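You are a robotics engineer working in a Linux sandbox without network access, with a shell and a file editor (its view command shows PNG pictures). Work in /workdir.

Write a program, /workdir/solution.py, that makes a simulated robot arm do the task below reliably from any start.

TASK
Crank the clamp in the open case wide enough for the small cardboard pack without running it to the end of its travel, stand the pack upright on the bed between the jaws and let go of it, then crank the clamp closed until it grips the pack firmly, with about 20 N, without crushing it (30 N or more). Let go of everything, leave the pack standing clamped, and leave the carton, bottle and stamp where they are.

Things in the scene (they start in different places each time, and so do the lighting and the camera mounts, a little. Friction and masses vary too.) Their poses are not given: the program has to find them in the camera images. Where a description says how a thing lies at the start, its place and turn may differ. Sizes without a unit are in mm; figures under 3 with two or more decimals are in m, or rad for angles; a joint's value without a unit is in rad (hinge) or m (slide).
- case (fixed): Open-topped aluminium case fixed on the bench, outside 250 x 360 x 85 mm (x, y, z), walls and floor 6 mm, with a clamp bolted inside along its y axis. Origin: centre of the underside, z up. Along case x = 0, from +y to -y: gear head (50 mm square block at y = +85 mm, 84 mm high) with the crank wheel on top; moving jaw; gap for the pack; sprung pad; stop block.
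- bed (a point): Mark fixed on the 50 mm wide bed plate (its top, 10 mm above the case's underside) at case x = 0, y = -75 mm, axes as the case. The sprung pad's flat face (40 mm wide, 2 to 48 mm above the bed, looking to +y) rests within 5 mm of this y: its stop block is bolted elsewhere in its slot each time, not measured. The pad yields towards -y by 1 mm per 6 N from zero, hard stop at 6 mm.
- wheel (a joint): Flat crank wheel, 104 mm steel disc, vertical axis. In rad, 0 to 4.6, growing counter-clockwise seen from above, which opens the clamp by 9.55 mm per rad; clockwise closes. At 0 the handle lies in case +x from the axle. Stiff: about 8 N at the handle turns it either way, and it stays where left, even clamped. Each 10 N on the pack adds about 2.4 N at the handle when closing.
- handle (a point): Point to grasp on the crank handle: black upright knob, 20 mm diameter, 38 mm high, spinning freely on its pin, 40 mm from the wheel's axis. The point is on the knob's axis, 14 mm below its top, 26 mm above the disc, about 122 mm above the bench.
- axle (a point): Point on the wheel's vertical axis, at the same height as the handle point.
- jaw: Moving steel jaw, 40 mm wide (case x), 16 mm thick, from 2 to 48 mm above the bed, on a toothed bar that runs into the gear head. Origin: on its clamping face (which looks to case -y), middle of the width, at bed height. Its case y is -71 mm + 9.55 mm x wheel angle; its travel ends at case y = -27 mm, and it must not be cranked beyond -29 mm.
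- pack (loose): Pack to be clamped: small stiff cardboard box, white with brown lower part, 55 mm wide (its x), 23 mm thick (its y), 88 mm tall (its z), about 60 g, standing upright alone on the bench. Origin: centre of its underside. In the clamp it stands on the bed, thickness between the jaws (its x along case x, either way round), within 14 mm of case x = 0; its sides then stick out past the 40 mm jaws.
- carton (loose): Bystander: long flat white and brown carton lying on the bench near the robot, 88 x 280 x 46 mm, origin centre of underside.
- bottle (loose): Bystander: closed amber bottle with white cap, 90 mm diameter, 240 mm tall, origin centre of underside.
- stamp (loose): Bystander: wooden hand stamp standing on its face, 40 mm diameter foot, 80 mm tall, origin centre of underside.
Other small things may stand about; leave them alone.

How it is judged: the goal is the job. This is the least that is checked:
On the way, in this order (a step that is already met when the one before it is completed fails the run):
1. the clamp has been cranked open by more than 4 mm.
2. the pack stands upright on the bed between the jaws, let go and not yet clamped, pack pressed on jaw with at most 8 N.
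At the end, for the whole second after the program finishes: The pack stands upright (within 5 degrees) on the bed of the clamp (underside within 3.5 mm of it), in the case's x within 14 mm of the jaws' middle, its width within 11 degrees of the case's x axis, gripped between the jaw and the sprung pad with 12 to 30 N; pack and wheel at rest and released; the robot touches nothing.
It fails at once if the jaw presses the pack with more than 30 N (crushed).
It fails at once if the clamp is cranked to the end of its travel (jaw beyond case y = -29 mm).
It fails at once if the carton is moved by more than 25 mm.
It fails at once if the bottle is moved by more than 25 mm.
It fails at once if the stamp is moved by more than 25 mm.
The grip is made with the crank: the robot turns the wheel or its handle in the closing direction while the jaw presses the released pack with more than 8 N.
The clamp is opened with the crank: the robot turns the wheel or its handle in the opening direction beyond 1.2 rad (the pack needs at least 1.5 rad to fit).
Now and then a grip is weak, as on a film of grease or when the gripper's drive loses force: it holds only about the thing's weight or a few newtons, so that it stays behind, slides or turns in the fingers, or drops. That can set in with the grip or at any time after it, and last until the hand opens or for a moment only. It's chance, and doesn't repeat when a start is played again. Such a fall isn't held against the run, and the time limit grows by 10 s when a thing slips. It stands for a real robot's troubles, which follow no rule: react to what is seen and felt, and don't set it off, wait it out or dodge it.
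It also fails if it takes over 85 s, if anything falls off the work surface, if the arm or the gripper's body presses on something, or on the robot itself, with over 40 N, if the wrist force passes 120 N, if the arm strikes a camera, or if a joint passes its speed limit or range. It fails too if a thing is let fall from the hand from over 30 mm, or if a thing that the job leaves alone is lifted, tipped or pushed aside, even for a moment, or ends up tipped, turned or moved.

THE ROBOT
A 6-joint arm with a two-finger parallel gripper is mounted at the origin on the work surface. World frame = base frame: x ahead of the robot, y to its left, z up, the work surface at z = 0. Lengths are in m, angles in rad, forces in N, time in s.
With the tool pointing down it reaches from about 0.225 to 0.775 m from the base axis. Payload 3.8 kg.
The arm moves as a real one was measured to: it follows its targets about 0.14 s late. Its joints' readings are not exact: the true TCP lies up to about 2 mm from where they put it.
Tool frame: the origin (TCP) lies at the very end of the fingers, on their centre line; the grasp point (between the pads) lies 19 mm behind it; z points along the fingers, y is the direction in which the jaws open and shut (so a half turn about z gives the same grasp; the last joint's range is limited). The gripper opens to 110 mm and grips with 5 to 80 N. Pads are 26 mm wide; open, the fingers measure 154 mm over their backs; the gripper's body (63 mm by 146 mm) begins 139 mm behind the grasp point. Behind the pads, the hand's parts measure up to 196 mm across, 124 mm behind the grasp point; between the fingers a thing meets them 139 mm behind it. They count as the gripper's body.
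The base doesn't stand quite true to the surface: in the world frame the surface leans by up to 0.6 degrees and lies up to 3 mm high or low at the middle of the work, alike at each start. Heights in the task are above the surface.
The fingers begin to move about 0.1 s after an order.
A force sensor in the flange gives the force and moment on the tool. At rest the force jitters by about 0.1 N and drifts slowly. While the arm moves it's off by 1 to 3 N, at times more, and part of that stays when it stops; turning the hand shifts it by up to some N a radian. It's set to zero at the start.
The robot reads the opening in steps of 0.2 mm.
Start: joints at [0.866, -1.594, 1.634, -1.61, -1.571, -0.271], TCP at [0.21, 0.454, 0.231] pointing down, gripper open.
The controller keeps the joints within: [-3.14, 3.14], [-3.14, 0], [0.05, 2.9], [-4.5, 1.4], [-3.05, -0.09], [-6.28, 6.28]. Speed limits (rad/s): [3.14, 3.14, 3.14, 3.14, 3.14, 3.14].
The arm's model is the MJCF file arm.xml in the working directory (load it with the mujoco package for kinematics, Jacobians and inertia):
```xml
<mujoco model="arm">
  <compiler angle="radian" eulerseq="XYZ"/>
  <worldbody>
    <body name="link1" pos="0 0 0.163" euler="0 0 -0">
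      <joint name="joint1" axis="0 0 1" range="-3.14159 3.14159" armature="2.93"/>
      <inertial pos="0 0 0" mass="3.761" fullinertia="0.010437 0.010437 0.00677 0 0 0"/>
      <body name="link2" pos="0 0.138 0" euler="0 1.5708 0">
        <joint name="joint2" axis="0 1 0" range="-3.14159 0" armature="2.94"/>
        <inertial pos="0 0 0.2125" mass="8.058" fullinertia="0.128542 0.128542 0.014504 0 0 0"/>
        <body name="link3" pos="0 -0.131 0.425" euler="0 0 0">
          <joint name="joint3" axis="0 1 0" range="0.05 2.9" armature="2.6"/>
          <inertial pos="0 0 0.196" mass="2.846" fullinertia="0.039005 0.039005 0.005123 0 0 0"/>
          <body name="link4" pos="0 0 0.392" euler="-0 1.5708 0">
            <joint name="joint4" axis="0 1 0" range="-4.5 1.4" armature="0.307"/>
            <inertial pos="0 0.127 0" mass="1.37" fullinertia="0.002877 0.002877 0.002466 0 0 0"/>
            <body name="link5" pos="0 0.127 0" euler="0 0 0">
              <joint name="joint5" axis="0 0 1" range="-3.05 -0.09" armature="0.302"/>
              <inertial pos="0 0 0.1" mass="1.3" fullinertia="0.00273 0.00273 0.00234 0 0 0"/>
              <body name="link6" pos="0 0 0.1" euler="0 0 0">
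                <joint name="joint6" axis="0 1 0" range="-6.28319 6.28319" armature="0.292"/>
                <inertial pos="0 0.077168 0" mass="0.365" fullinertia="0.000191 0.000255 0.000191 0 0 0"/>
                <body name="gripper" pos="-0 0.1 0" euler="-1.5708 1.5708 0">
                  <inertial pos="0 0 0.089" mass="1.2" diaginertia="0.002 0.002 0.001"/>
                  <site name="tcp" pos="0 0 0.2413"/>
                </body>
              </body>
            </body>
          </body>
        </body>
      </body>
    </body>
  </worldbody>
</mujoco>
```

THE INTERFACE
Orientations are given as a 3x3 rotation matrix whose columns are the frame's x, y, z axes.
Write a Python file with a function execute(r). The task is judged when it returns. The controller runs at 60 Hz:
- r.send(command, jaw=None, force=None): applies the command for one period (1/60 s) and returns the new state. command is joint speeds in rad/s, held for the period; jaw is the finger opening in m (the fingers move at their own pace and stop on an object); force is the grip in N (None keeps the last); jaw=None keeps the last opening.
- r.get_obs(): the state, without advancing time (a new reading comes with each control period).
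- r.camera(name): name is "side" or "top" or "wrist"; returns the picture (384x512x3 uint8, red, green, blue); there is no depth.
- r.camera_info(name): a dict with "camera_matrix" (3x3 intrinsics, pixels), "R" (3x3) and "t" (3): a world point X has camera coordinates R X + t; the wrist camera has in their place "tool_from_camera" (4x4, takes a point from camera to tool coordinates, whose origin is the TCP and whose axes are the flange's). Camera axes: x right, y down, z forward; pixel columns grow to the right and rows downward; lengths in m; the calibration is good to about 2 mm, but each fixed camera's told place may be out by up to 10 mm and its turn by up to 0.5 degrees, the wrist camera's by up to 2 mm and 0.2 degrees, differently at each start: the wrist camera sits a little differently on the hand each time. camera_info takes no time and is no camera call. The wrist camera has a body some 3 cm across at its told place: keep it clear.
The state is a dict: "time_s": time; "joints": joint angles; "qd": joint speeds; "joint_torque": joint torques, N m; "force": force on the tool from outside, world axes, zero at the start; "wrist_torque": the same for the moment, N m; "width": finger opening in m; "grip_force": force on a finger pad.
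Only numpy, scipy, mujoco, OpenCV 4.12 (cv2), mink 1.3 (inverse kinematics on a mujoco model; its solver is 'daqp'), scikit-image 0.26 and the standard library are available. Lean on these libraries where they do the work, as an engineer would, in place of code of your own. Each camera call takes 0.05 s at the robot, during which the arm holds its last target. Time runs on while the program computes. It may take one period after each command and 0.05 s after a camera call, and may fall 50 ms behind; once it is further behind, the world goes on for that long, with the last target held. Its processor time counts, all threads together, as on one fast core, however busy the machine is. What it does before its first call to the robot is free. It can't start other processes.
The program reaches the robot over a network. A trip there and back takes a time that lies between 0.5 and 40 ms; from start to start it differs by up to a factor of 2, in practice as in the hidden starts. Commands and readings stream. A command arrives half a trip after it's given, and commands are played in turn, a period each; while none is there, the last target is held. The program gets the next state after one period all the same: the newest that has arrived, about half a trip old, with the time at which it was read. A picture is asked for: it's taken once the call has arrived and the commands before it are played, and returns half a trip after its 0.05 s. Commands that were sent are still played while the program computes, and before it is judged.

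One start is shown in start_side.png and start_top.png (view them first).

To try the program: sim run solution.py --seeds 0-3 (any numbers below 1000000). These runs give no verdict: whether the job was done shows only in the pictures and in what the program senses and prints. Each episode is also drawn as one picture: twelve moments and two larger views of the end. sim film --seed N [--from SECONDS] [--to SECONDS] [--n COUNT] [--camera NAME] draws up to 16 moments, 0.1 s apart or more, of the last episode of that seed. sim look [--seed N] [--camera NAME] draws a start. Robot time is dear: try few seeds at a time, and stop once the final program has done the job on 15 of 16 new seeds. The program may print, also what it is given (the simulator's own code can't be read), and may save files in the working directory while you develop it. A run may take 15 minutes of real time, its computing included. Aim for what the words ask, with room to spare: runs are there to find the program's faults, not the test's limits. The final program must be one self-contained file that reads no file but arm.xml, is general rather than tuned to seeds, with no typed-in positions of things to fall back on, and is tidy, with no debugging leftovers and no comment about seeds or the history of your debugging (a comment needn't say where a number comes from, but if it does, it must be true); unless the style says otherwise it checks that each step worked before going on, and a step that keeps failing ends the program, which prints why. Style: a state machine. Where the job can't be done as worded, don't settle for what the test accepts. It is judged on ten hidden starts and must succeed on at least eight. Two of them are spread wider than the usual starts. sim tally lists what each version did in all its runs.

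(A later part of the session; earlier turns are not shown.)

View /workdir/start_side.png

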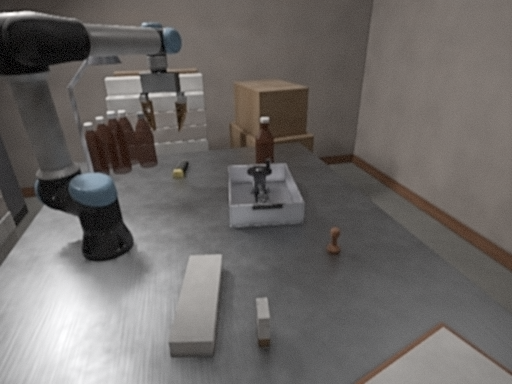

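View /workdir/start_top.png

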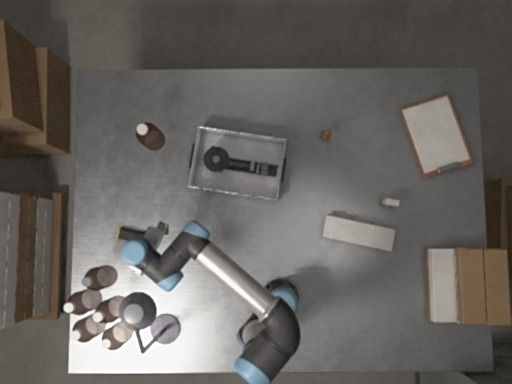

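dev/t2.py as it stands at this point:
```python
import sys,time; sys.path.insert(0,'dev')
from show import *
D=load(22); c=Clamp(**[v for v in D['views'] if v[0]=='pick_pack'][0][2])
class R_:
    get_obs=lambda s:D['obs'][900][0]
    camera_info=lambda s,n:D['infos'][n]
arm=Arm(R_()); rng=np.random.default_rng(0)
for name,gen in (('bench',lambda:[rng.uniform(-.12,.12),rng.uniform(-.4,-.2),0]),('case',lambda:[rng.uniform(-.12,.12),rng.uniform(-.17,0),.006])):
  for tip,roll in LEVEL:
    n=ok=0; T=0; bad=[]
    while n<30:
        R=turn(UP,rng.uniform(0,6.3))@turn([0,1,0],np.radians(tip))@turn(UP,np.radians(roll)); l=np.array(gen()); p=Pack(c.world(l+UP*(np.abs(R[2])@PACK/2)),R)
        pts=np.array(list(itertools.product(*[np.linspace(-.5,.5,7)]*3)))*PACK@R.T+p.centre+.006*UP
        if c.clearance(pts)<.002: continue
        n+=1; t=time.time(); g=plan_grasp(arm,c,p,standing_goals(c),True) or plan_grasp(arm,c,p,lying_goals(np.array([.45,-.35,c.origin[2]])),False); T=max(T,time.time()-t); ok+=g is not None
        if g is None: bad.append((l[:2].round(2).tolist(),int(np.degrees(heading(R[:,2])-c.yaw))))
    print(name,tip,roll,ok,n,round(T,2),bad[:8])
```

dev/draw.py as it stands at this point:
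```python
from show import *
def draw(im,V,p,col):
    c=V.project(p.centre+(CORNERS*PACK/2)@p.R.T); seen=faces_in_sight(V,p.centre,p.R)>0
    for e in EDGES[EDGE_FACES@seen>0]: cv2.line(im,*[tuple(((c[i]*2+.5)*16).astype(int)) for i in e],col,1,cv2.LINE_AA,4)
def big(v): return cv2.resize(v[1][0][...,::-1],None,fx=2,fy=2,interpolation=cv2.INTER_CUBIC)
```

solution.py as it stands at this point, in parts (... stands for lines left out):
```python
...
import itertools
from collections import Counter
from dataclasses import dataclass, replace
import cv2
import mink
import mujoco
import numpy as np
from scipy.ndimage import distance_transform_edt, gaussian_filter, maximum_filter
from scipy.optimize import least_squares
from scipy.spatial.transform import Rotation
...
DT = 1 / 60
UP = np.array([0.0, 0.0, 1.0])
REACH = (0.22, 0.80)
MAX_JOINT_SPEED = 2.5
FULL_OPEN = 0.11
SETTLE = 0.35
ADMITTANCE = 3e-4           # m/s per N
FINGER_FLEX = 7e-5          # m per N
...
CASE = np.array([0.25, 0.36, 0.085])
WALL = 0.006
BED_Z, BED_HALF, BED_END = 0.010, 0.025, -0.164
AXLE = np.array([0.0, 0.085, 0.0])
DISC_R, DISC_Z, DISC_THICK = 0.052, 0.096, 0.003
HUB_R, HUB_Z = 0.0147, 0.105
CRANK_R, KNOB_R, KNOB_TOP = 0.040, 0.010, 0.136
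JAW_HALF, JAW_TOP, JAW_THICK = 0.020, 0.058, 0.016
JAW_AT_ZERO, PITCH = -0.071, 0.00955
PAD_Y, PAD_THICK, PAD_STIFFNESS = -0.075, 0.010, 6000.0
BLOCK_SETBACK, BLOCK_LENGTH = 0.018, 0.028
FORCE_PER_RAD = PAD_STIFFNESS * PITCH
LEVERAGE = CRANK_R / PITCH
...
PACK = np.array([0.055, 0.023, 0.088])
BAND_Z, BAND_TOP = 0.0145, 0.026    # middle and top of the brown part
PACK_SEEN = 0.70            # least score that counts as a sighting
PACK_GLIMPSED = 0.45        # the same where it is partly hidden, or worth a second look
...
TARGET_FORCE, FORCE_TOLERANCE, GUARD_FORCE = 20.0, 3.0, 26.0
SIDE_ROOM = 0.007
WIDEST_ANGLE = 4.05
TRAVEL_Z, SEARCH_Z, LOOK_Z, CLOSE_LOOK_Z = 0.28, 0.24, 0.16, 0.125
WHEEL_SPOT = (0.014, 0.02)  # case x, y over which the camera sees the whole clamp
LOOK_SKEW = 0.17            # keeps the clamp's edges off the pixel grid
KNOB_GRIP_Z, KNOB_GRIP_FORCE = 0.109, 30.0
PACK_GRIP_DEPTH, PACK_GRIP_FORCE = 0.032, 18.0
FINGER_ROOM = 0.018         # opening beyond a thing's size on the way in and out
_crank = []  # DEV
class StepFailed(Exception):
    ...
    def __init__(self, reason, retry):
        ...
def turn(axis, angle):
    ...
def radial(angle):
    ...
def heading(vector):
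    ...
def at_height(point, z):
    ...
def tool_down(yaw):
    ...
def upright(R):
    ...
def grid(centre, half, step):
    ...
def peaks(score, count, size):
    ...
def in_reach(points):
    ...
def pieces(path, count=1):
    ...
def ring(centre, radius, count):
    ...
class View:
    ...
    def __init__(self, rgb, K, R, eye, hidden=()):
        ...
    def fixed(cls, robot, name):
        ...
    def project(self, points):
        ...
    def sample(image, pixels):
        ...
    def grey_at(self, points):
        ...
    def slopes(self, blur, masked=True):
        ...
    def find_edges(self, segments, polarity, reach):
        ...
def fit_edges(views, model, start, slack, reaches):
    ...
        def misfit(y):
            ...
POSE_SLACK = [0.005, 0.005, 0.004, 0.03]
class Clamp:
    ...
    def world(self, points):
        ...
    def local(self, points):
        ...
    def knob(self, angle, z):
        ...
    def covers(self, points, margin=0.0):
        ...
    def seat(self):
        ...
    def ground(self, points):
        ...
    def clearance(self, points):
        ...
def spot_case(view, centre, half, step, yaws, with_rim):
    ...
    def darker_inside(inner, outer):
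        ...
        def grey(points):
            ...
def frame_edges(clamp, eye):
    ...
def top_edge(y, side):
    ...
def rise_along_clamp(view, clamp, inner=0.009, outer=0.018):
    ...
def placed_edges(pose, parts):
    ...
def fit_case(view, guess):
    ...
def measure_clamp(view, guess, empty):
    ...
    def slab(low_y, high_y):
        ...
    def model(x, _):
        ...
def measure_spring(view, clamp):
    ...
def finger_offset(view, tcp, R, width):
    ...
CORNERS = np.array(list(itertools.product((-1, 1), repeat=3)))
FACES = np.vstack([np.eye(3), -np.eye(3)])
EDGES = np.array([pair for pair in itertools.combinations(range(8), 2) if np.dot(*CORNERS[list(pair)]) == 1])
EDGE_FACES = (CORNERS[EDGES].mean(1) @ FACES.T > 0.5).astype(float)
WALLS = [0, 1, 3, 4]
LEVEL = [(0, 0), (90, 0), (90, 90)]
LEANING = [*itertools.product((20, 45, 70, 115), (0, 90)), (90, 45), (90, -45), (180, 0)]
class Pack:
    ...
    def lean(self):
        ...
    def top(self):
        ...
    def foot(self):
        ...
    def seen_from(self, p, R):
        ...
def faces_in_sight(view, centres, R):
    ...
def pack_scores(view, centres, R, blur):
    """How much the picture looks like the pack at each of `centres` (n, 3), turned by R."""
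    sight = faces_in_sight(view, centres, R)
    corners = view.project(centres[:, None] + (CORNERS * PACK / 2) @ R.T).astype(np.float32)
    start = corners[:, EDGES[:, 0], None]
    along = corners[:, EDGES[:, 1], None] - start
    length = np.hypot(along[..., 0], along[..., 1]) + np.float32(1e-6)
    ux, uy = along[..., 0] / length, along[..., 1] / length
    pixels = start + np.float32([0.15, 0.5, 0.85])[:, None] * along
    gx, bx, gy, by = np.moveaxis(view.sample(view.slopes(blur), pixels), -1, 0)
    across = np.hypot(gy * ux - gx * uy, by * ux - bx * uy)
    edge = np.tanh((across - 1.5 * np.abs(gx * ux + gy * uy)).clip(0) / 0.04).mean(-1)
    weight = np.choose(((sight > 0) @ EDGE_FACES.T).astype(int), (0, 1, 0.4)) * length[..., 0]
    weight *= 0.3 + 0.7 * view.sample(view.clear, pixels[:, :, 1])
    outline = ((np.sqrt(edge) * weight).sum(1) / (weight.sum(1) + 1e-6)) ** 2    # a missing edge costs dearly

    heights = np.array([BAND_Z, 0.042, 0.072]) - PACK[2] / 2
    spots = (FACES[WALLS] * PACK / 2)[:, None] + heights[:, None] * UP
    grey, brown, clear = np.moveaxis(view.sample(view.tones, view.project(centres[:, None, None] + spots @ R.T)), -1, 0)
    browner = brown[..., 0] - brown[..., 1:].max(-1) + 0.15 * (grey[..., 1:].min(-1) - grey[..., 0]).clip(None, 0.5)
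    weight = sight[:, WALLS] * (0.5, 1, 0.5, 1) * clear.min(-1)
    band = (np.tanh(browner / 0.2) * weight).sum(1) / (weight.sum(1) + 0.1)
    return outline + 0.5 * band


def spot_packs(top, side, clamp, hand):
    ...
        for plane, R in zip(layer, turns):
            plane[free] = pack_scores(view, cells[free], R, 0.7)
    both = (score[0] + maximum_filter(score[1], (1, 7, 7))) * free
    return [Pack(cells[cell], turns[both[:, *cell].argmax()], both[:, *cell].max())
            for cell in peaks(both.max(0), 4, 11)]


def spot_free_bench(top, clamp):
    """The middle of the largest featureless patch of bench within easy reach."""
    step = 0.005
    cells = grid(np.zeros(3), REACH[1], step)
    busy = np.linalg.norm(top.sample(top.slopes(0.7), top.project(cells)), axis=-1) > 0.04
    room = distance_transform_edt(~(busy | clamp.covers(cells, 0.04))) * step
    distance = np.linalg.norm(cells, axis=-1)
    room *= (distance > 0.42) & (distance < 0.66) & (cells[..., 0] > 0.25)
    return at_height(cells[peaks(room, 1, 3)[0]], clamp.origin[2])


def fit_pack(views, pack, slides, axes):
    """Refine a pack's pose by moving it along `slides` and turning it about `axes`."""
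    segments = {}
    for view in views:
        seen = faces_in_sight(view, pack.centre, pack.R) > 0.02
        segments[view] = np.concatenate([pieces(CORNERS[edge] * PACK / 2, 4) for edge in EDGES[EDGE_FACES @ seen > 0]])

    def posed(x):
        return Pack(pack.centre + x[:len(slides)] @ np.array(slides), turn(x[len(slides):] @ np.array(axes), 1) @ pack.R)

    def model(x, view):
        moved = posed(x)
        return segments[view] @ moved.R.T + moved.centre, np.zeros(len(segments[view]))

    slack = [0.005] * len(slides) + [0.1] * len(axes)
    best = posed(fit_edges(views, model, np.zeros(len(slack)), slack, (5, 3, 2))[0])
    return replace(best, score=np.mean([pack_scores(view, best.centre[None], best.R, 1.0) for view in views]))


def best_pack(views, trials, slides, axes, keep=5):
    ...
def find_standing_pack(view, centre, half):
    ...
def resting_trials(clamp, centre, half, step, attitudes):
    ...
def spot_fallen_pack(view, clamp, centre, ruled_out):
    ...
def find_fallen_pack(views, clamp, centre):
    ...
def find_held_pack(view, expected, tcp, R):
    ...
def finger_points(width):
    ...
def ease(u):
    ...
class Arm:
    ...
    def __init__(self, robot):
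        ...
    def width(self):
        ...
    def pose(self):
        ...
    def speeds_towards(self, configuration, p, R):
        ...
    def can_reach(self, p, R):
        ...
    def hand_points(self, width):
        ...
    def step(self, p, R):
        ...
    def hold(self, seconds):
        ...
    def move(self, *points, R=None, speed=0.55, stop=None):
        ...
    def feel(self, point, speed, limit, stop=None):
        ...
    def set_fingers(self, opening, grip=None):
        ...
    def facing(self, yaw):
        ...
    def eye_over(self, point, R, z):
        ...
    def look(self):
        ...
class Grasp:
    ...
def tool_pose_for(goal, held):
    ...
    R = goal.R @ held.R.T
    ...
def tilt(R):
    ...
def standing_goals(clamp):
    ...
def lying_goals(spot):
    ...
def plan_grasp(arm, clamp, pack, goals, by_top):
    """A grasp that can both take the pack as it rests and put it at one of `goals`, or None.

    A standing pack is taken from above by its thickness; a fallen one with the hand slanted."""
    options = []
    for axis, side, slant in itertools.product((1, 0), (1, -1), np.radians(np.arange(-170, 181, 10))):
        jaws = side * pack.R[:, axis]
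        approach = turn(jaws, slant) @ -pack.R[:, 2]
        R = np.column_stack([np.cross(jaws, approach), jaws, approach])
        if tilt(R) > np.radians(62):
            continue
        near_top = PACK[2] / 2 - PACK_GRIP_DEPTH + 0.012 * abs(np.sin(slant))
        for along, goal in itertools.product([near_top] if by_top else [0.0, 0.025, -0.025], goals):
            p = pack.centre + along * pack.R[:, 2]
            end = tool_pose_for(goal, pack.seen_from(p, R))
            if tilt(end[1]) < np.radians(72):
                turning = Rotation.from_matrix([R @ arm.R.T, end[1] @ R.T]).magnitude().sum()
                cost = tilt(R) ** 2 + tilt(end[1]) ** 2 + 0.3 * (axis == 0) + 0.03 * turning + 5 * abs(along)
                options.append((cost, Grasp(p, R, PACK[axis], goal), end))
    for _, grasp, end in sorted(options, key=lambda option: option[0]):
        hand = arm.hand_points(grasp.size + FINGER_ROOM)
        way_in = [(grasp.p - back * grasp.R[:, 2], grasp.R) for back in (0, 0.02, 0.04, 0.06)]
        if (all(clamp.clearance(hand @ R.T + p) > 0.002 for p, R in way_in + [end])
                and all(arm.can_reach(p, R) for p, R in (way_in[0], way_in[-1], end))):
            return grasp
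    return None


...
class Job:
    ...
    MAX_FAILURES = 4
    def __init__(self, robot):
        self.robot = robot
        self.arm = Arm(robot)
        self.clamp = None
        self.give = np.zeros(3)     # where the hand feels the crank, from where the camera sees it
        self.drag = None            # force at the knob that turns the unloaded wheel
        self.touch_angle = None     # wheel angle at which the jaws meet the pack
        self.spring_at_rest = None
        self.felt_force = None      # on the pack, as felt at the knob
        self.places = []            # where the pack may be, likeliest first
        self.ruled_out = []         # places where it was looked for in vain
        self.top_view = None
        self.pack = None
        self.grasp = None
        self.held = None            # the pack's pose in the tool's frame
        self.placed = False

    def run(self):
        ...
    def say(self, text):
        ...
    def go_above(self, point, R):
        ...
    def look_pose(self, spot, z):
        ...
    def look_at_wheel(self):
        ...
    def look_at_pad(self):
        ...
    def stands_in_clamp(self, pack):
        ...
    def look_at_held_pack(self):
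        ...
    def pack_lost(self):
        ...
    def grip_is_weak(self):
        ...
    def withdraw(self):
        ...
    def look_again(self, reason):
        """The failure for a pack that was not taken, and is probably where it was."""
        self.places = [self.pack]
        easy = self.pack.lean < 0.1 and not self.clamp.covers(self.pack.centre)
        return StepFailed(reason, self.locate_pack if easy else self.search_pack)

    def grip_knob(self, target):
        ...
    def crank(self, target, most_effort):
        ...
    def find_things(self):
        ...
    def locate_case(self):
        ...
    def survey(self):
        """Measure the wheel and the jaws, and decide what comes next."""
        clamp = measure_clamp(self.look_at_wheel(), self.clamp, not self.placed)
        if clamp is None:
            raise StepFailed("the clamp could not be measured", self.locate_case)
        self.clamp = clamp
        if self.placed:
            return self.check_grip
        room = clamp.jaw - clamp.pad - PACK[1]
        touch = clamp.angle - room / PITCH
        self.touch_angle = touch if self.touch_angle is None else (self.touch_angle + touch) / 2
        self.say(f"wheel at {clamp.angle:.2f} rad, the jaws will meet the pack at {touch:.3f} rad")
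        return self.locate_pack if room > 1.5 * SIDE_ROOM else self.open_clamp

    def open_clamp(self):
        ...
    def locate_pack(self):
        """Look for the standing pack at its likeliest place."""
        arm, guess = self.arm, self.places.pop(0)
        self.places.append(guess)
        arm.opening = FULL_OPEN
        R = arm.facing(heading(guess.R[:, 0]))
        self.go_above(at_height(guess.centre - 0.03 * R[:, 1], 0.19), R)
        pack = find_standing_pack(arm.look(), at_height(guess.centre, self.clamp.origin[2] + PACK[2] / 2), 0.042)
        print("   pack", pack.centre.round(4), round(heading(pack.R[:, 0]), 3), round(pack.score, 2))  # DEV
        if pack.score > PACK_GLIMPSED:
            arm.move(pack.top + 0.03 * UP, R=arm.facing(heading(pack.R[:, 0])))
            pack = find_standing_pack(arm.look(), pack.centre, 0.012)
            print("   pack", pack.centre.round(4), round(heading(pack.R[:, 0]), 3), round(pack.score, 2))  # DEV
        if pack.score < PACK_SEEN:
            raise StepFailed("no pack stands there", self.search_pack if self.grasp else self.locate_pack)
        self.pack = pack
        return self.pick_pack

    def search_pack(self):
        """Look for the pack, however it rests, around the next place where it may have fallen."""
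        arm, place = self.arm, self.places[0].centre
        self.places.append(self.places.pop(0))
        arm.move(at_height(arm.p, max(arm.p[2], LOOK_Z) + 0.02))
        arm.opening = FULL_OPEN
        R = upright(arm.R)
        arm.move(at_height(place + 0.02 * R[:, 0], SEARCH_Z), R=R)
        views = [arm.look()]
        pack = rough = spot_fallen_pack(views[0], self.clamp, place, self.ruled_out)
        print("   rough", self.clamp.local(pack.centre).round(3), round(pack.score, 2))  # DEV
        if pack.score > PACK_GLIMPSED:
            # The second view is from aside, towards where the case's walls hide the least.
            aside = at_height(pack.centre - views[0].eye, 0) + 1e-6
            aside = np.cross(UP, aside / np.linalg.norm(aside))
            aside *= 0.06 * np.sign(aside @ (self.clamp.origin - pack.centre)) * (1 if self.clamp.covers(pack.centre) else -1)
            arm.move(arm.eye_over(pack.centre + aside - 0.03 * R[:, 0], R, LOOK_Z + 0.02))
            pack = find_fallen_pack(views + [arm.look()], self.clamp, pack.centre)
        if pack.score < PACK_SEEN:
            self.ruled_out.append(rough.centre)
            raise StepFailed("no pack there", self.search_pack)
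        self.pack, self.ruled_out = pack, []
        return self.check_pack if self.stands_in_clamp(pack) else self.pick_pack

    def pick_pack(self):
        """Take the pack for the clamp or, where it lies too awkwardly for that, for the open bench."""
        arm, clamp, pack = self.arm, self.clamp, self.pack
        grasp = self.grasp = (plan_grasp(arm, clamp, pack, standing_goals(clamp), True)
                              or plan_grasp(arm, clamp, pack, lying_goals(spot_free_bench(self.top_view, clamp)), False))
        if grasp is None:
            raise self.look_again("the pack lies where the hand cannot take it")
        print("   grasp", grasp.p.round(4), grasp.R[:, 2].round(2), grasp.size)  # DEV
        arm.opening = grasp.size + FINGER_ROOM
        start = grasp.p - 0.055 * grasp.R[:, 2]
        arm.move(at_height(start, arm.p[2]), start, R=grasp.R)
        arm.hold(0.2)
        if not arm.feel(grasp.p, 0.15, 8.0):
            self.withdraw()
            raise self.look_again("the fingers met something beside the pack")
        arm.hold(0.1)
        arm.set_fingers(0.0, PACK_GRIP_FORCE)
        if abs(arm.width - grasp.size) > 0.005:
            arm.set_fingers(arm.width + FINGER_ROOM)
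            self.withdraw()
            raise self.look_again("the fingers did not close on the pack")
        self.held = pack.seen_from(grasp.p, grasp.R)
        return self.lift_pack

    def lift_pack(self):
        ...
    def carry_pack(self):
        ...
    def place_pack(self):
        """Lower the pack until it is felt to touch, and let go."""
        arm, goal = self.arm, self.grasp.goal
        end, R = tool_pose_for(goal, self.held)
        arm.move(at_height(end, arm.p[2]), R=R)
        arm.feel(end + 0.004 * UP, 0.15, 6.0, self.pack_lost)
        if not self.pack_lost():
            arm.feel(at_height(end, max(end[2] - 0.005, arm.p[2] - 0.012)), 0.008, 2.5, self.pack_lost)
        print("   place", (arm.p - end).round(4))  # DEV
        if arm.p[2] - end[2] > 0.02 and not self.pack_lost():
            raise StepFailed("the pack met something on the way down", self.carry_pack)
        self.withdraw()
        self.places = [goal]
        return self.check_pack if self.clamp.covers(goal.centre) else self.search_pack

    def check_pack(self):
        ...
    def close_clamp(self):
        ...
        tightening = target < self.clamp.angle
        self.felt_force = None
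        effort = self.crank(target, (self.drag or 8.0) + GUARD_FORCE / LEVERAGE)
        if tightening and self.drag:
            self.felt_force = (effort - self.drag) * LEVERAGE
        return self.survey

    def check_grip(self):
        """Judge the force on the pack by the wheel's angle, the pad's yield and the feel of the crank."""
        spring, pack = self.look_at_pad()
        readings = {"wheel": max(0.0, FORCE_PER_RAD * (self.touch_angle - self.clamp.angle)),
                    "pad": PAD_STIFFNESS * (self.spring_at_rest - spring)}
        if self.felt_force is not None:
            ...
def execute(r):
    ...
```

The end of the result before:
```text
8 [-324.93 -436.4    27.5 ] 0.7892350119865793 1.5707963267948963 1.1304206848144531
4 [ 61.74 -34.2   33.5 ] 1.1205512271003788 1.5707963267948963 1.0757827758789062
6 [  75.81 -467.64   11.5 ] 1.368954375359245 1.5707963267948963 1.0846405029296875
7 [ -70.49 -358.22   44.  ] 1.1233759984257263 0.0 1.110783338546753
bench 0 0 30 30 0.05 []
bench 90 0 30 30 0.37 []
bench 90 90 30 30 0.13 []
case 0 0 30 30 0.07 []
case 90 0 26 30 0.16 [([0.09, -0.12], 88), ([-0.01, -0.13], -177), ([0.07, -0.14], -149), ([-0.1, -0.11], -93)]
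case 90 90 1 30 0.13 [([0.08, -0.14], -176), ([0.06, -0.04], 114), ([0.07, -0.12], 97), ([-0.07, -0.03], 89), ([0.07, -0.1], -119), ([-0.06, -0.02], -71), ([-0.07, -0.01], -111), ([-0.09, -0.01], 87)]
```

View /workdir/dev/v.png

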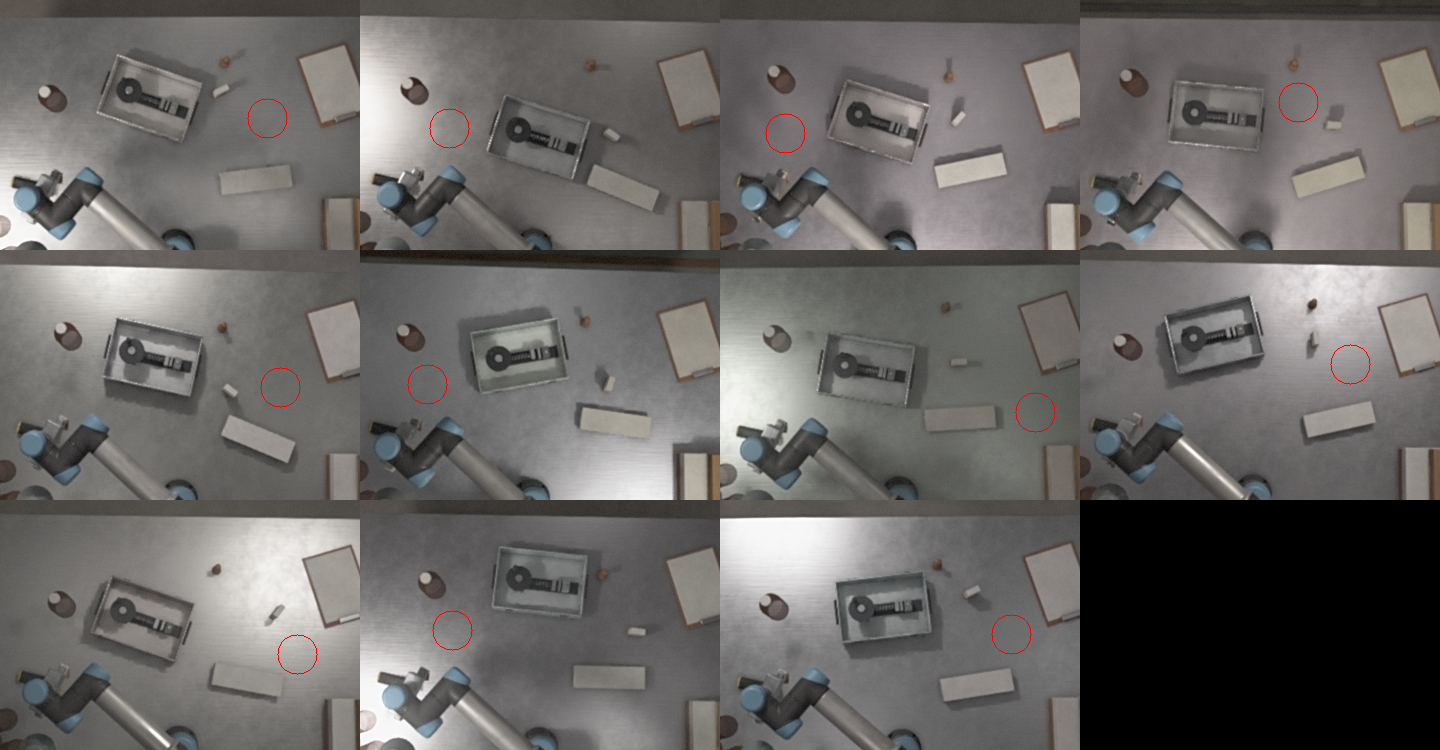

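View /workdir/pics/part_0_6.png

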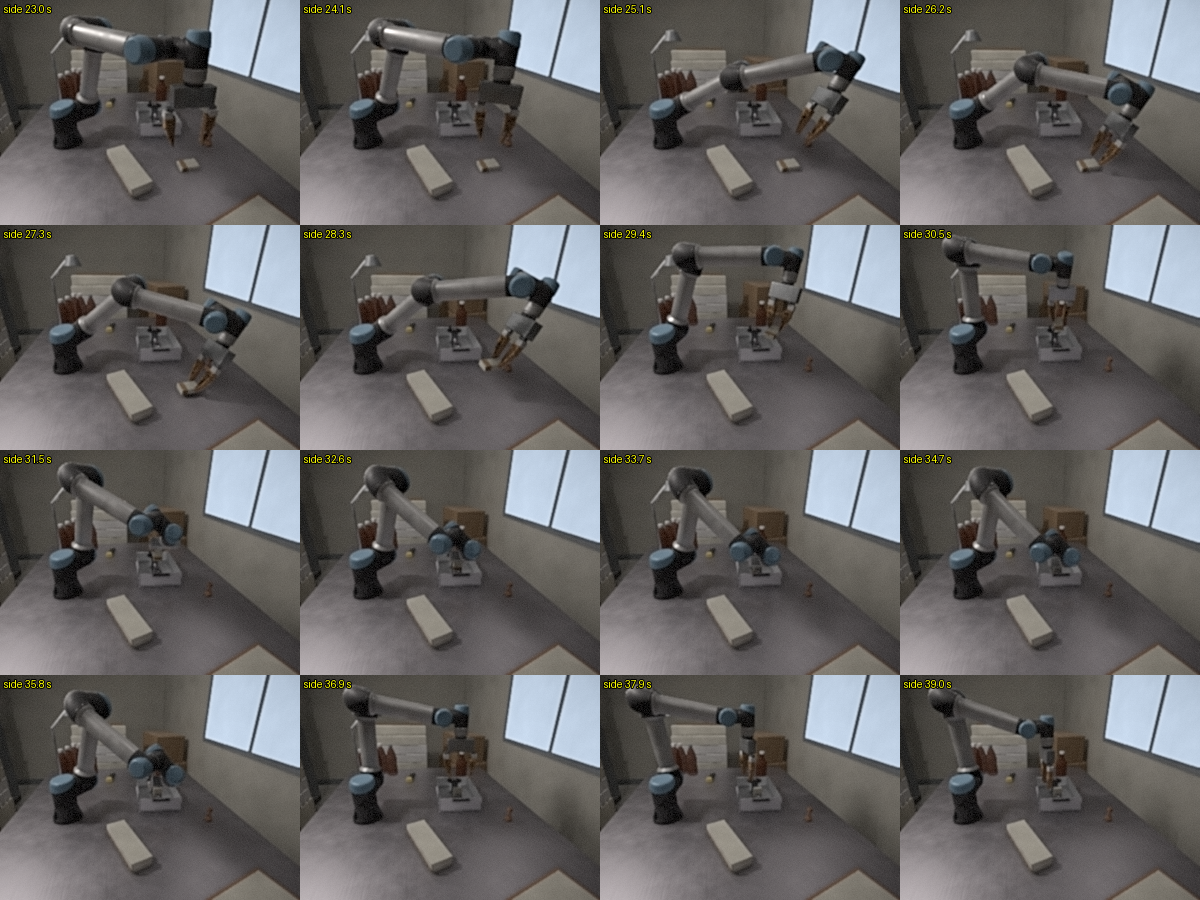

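```bash
cd /workdir; python - <<'E'
exec(open('dev/ed.py').read())
rep("def spot_free_bench","def fit_pack",'''def spot_free_bench(top, clamp, near):
    """The middle of the largest featureless patch of bench near a place and within easy reach."""
    step = 0.005
    cells = grid(at_height(near, clamp.origin[2]), 0.3, step)
    busy = np.linalg.norm(top.sample(top.slopes(0.7), top.project(cells)), axis=-1) > 0.04
    room = distance_transform_edt(~(busy | clamp.covers(cells, 0.04))) * step
    distance = np.linalg.norm(cells, axis=-1)
    room *= (distance > 0.42) & (distance < 0.68) & (np.linalg.norm((cells - near)[..., :2], axis=-1) < 0.2)
    return cells[peaks(room, 1, 3)[0]]


''')
sub("spot_free_bench(self.top_view, clamp)","self.free_spot")
sub("        self.top_view = None\n","        self.top_view = None\n        self.free_spot = None       # on the bench, to lay the pack on\n")
sub('''        self.pack = pack
        return self.pick_pack
''','''        self.pack = pack
        if self.free_spot is None:
            self.free_spot = spot_free_bench(self.top_view, self.clamp, pack.centre)
        return self.pick_pack
''')
sub("    for axis, side, slant in itertools.product((1, 0), (1, -1), np.radians(np.arange(-170, 181, 10))):","    for axis, side, slant in itertools.product(range(2 if by_top else 3), (1, -1), np.radians(np.arange(-170, 181, 10))):")
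sub("turn(jaws, slant) @ -pack.R[:, 2]","turn(jaws, slant) @ -pack.R[:, 2 if axis < 2 else 0]")
sub("        for along, goal in itertools.product([near_top] if by_top else [0.0, 0.025, -0.025], goals):","        holds = [near_top] if by_top else [0.0] if axis == 2 else [0.0, 0.025, -0.025]\n        for along, goal in itertools.product(holds, goals):")
sub("0.3 * (axis == 0)","0.3 * (axis != 1)")
sub("arm.set_fingers(arm.width + FINGER_ROOM)","arm.set_fingers(min(arm.width + FINGER_ROOM, FULL_OPEN))")
save()
E
OMP_NUM_THREADS=1 python dev/t2.py | tail -2; python - <<'E'
import sys,time; sys.path.insert(0,'dev')
from draw import *
v=[v for v in load(8)['views'] if v[0]=='search_pack'][0]; V=View(*v[1]); c=Clamp(**v[2]); pl=v[3][0]-.02*v[3][1][:,0]
p=find_standing_pack(V,at_height(pl,.0413),.02); print(p.centre,p.score)
q=spot_fallen_pack(V,c,pl,[]); q2=spot_fallen_pack(V,c,pl,[q.centre]); print(q2.centre,q2.score,q2.lean)
im=big(v); draw(im,V,p,(0,255,0)); draw(im,V,q,(0,0,255)); draw(im,V,q2,(255,0,0)); cv2.imwrite('dev/v.png',im)
E
```

View /workdir/dev/v.png

```text
case 90 0 27 30 0.19 [([0.09, -0.12], 88), ([0.07, -0.14], -149), ([-0.1, -0.11], -93)]
case 90 90 16 30 0.19 [([0.06, -0.04], 114), ([0.07, -0.12], 97), ([-0.07, -0.01], -111), ([-0.07, -0.02], 73), ([-0.06, -0.07], 54), ([0.08, -0.12], 93), ([-0.06, -0.12], 102), ([-0.07, -0.11], -84)]
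[ 0.46 -0.3   0.04] 0.820637353566774
[ 0.46 -0.3   0.04] 0.774139359502817 1.4901161193847656e-08
```

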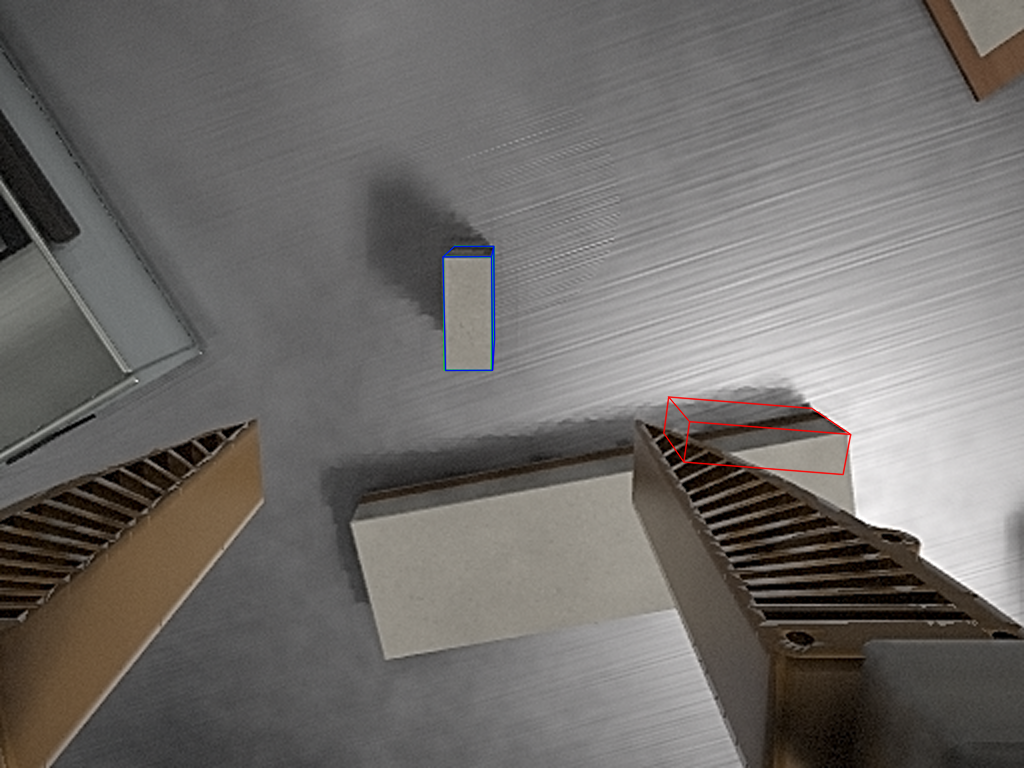

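```bash
cd /workdir; cat > dev/t4.py <<'E'
import sys,time,glob,re; sys.path.insert(0,'dev')
from draw import *
for s in sys.argv[1:]:
    D=load(s); V=[View(*v[1]) for v in D['views']]; c=Clamp(**D['views'][-1][2]); out=[]
    P=spot_packs(V[0],V[1],c,np.array([.21,.454,.23])); tr=[v for v in D['views'] if v[0]=='locate_pack'][0][3][0]
    out.append(f"coarse d={np.linalg.norm((P[0].centre-tr)[:2]):.2f} {P[0].score:.2f}/{P[1].score:.2f}")
    for v,W in zip(D['views'],V):
        c=Clamp(**v[2]) if v[2] else None
        if v[0]=='locate_pack':
            p=find_standing_pack(W,at_height(v[3][0],c.origin[2]+.044),.05)
            neg=max(find_standing_pack(W,p.centre+d,.042).score for d in ([.12,0,0],[-.12,0,0],[0,.12,0],[0,-.12,0]))
            out.append(f"loc {p.score:.2f}/{neg:.2f}")
        if v[0] in('check_pack','check_grip') and v[3][0][2]<.14: out.append(f"{v[0][6:]} {find_standing_pack(W,c.seat()+.044*UP,.018).score:.2f}")
        if v[0]=='search_pack' and v[3][0][2]>.22 and 'wide' not in ''.join(out):
            pl=v[3][0]-.02*v[3][1][:,0]; q=spot_fallen_pack(W,c,pl,[]); q2=spot_fallen_pack(W,c,pl,[q.centre]); out.append(f"wide {q.centre} {q.score:.2f}/{q2.score:.2f}")
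    print(s,' | '.join(out))
E
A="0 2 4 6 7 8 13 14 15 17 22"; (OMP_NUM_THREADS=1 python dev/t4.py $A > dev/a.txt &) ; sleep 3; python - <<'E'
exec(open('dev/ed.py').read())
sub("    return outline + 0.5 * band\n","    return outline * (1 + 0.7 * band)\n")
save()
E
OMP_NUM_THREADS=1 python dev/t4.py $A; sleep 2; echo; cat dev/a.txt
```

```text
0 coarse d=0.00 1.79/0.93 | loc 1.10/0.46
2 coarse d=0.03 1.91/0.91 | loc 0.87/0.41 | loc 0.79/0.43 | pack 1.14 | grip 0.79
4 coarse d=0.03 1.76/0.94 | loc 1.15/0.22 | loc 1.00/0.24 | wide [0.56 0.04 0.03] 1.12/0.94
6 coarse d=0.03 1.62/0.95 | loc 1.09/0.23 | loc 0.92/0.27 | wide [ 0.57 -0.31  0.01] 1.50/0.65 | pack 1.09 | grip 0.90
7 coarse d=0.03 1.73/0.93 | loc 1.15/0.28 | loc 1.16/0.35 | wide [ 0.43 -0.22  0.04] 1.18/0.45 | pack 0.82 | grip 0.63
8 coarse d=0.03 1.89/1.07 | loc 1.16/0.17 | loc 1.04/0.23 | wide [ 0.46 -0.3   0.04] 0.78/0.67
13 coarse d=0.00 1.77/0.84 | loc 0.70/0.28
14 coarse d=0.03 1.38/1.01 | loc 0.88/0.22 | loc 1.15/0.21 | pack 1.00 | grip 0.80
15 coarse d=0.03 1.76/0.96 | loc 1.10/0.29 | loc 0.98/0.42 | pack 0.85 | grip 0.58
17 coarse d=0.03 1.54/0.89 | loc 1.03/0.31 | loc 1.12/0.28 | pack 1.05 | grip 0.68
22 coarse d=0.00 1.45/0.88 | loc 1.15/0.24

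0 coarse d=0.00 1.78/1.05 | loc 1.06/0.52
2 coarse d=0.03 1.88/0.97 | loc 0.89/0.55 | loc 0.81/0.52 | pack 1.10 | grip 0.80
4 coarse d=0.03 1.78/1.07 | loc 1.10/0.22 | loc 0.98/0.24 | wide [0.56 0.04 0.03] 1.12/0.86
6 coarse d=0.03 1.63/1.13 | loc 1.06/0.49 | loc 0.92/0.49 | wide [ 0.57 -0.31  0.01] 1.37/0.78 | pack 1.05 | grip 0.91
7 coarse d=0.03 1.77/0.99 | loc 1.10/0.47 | loc 1.10/0.45 | wide [ 0.43 -0.22  0.04] 1.12/0.50 | pack 0.83 | grip 0.63
8 coarse d=0.03 1.83/1.06 | loc 1.11/0.45 | loc 1.01/0.60 | wide [ 0.34 -0.43  0.02] 0.79/0.77
13 coarse d=0.00 1.74/0.91 | loc 0.72/0.28
14 coarse d=0.03 1.44/1.10 | loc 0.87/0.21 | loc 1.10/0.21 | pack 0.98 | grip 0.81
15 coarse d=0.03 1.78/0.98 | loc 1.06/0.29 | loc 0.94/0.29 | pack 0.85 | grip 0.59
17 coarse d=0.03 1.63/1.08 | loc 1.00/0.50 | loc 1.08/0.57 | pack 1.02 | grip 0.68
22 coarse d=0.00 1.45/0.91 | loc 1.10/0.24
```

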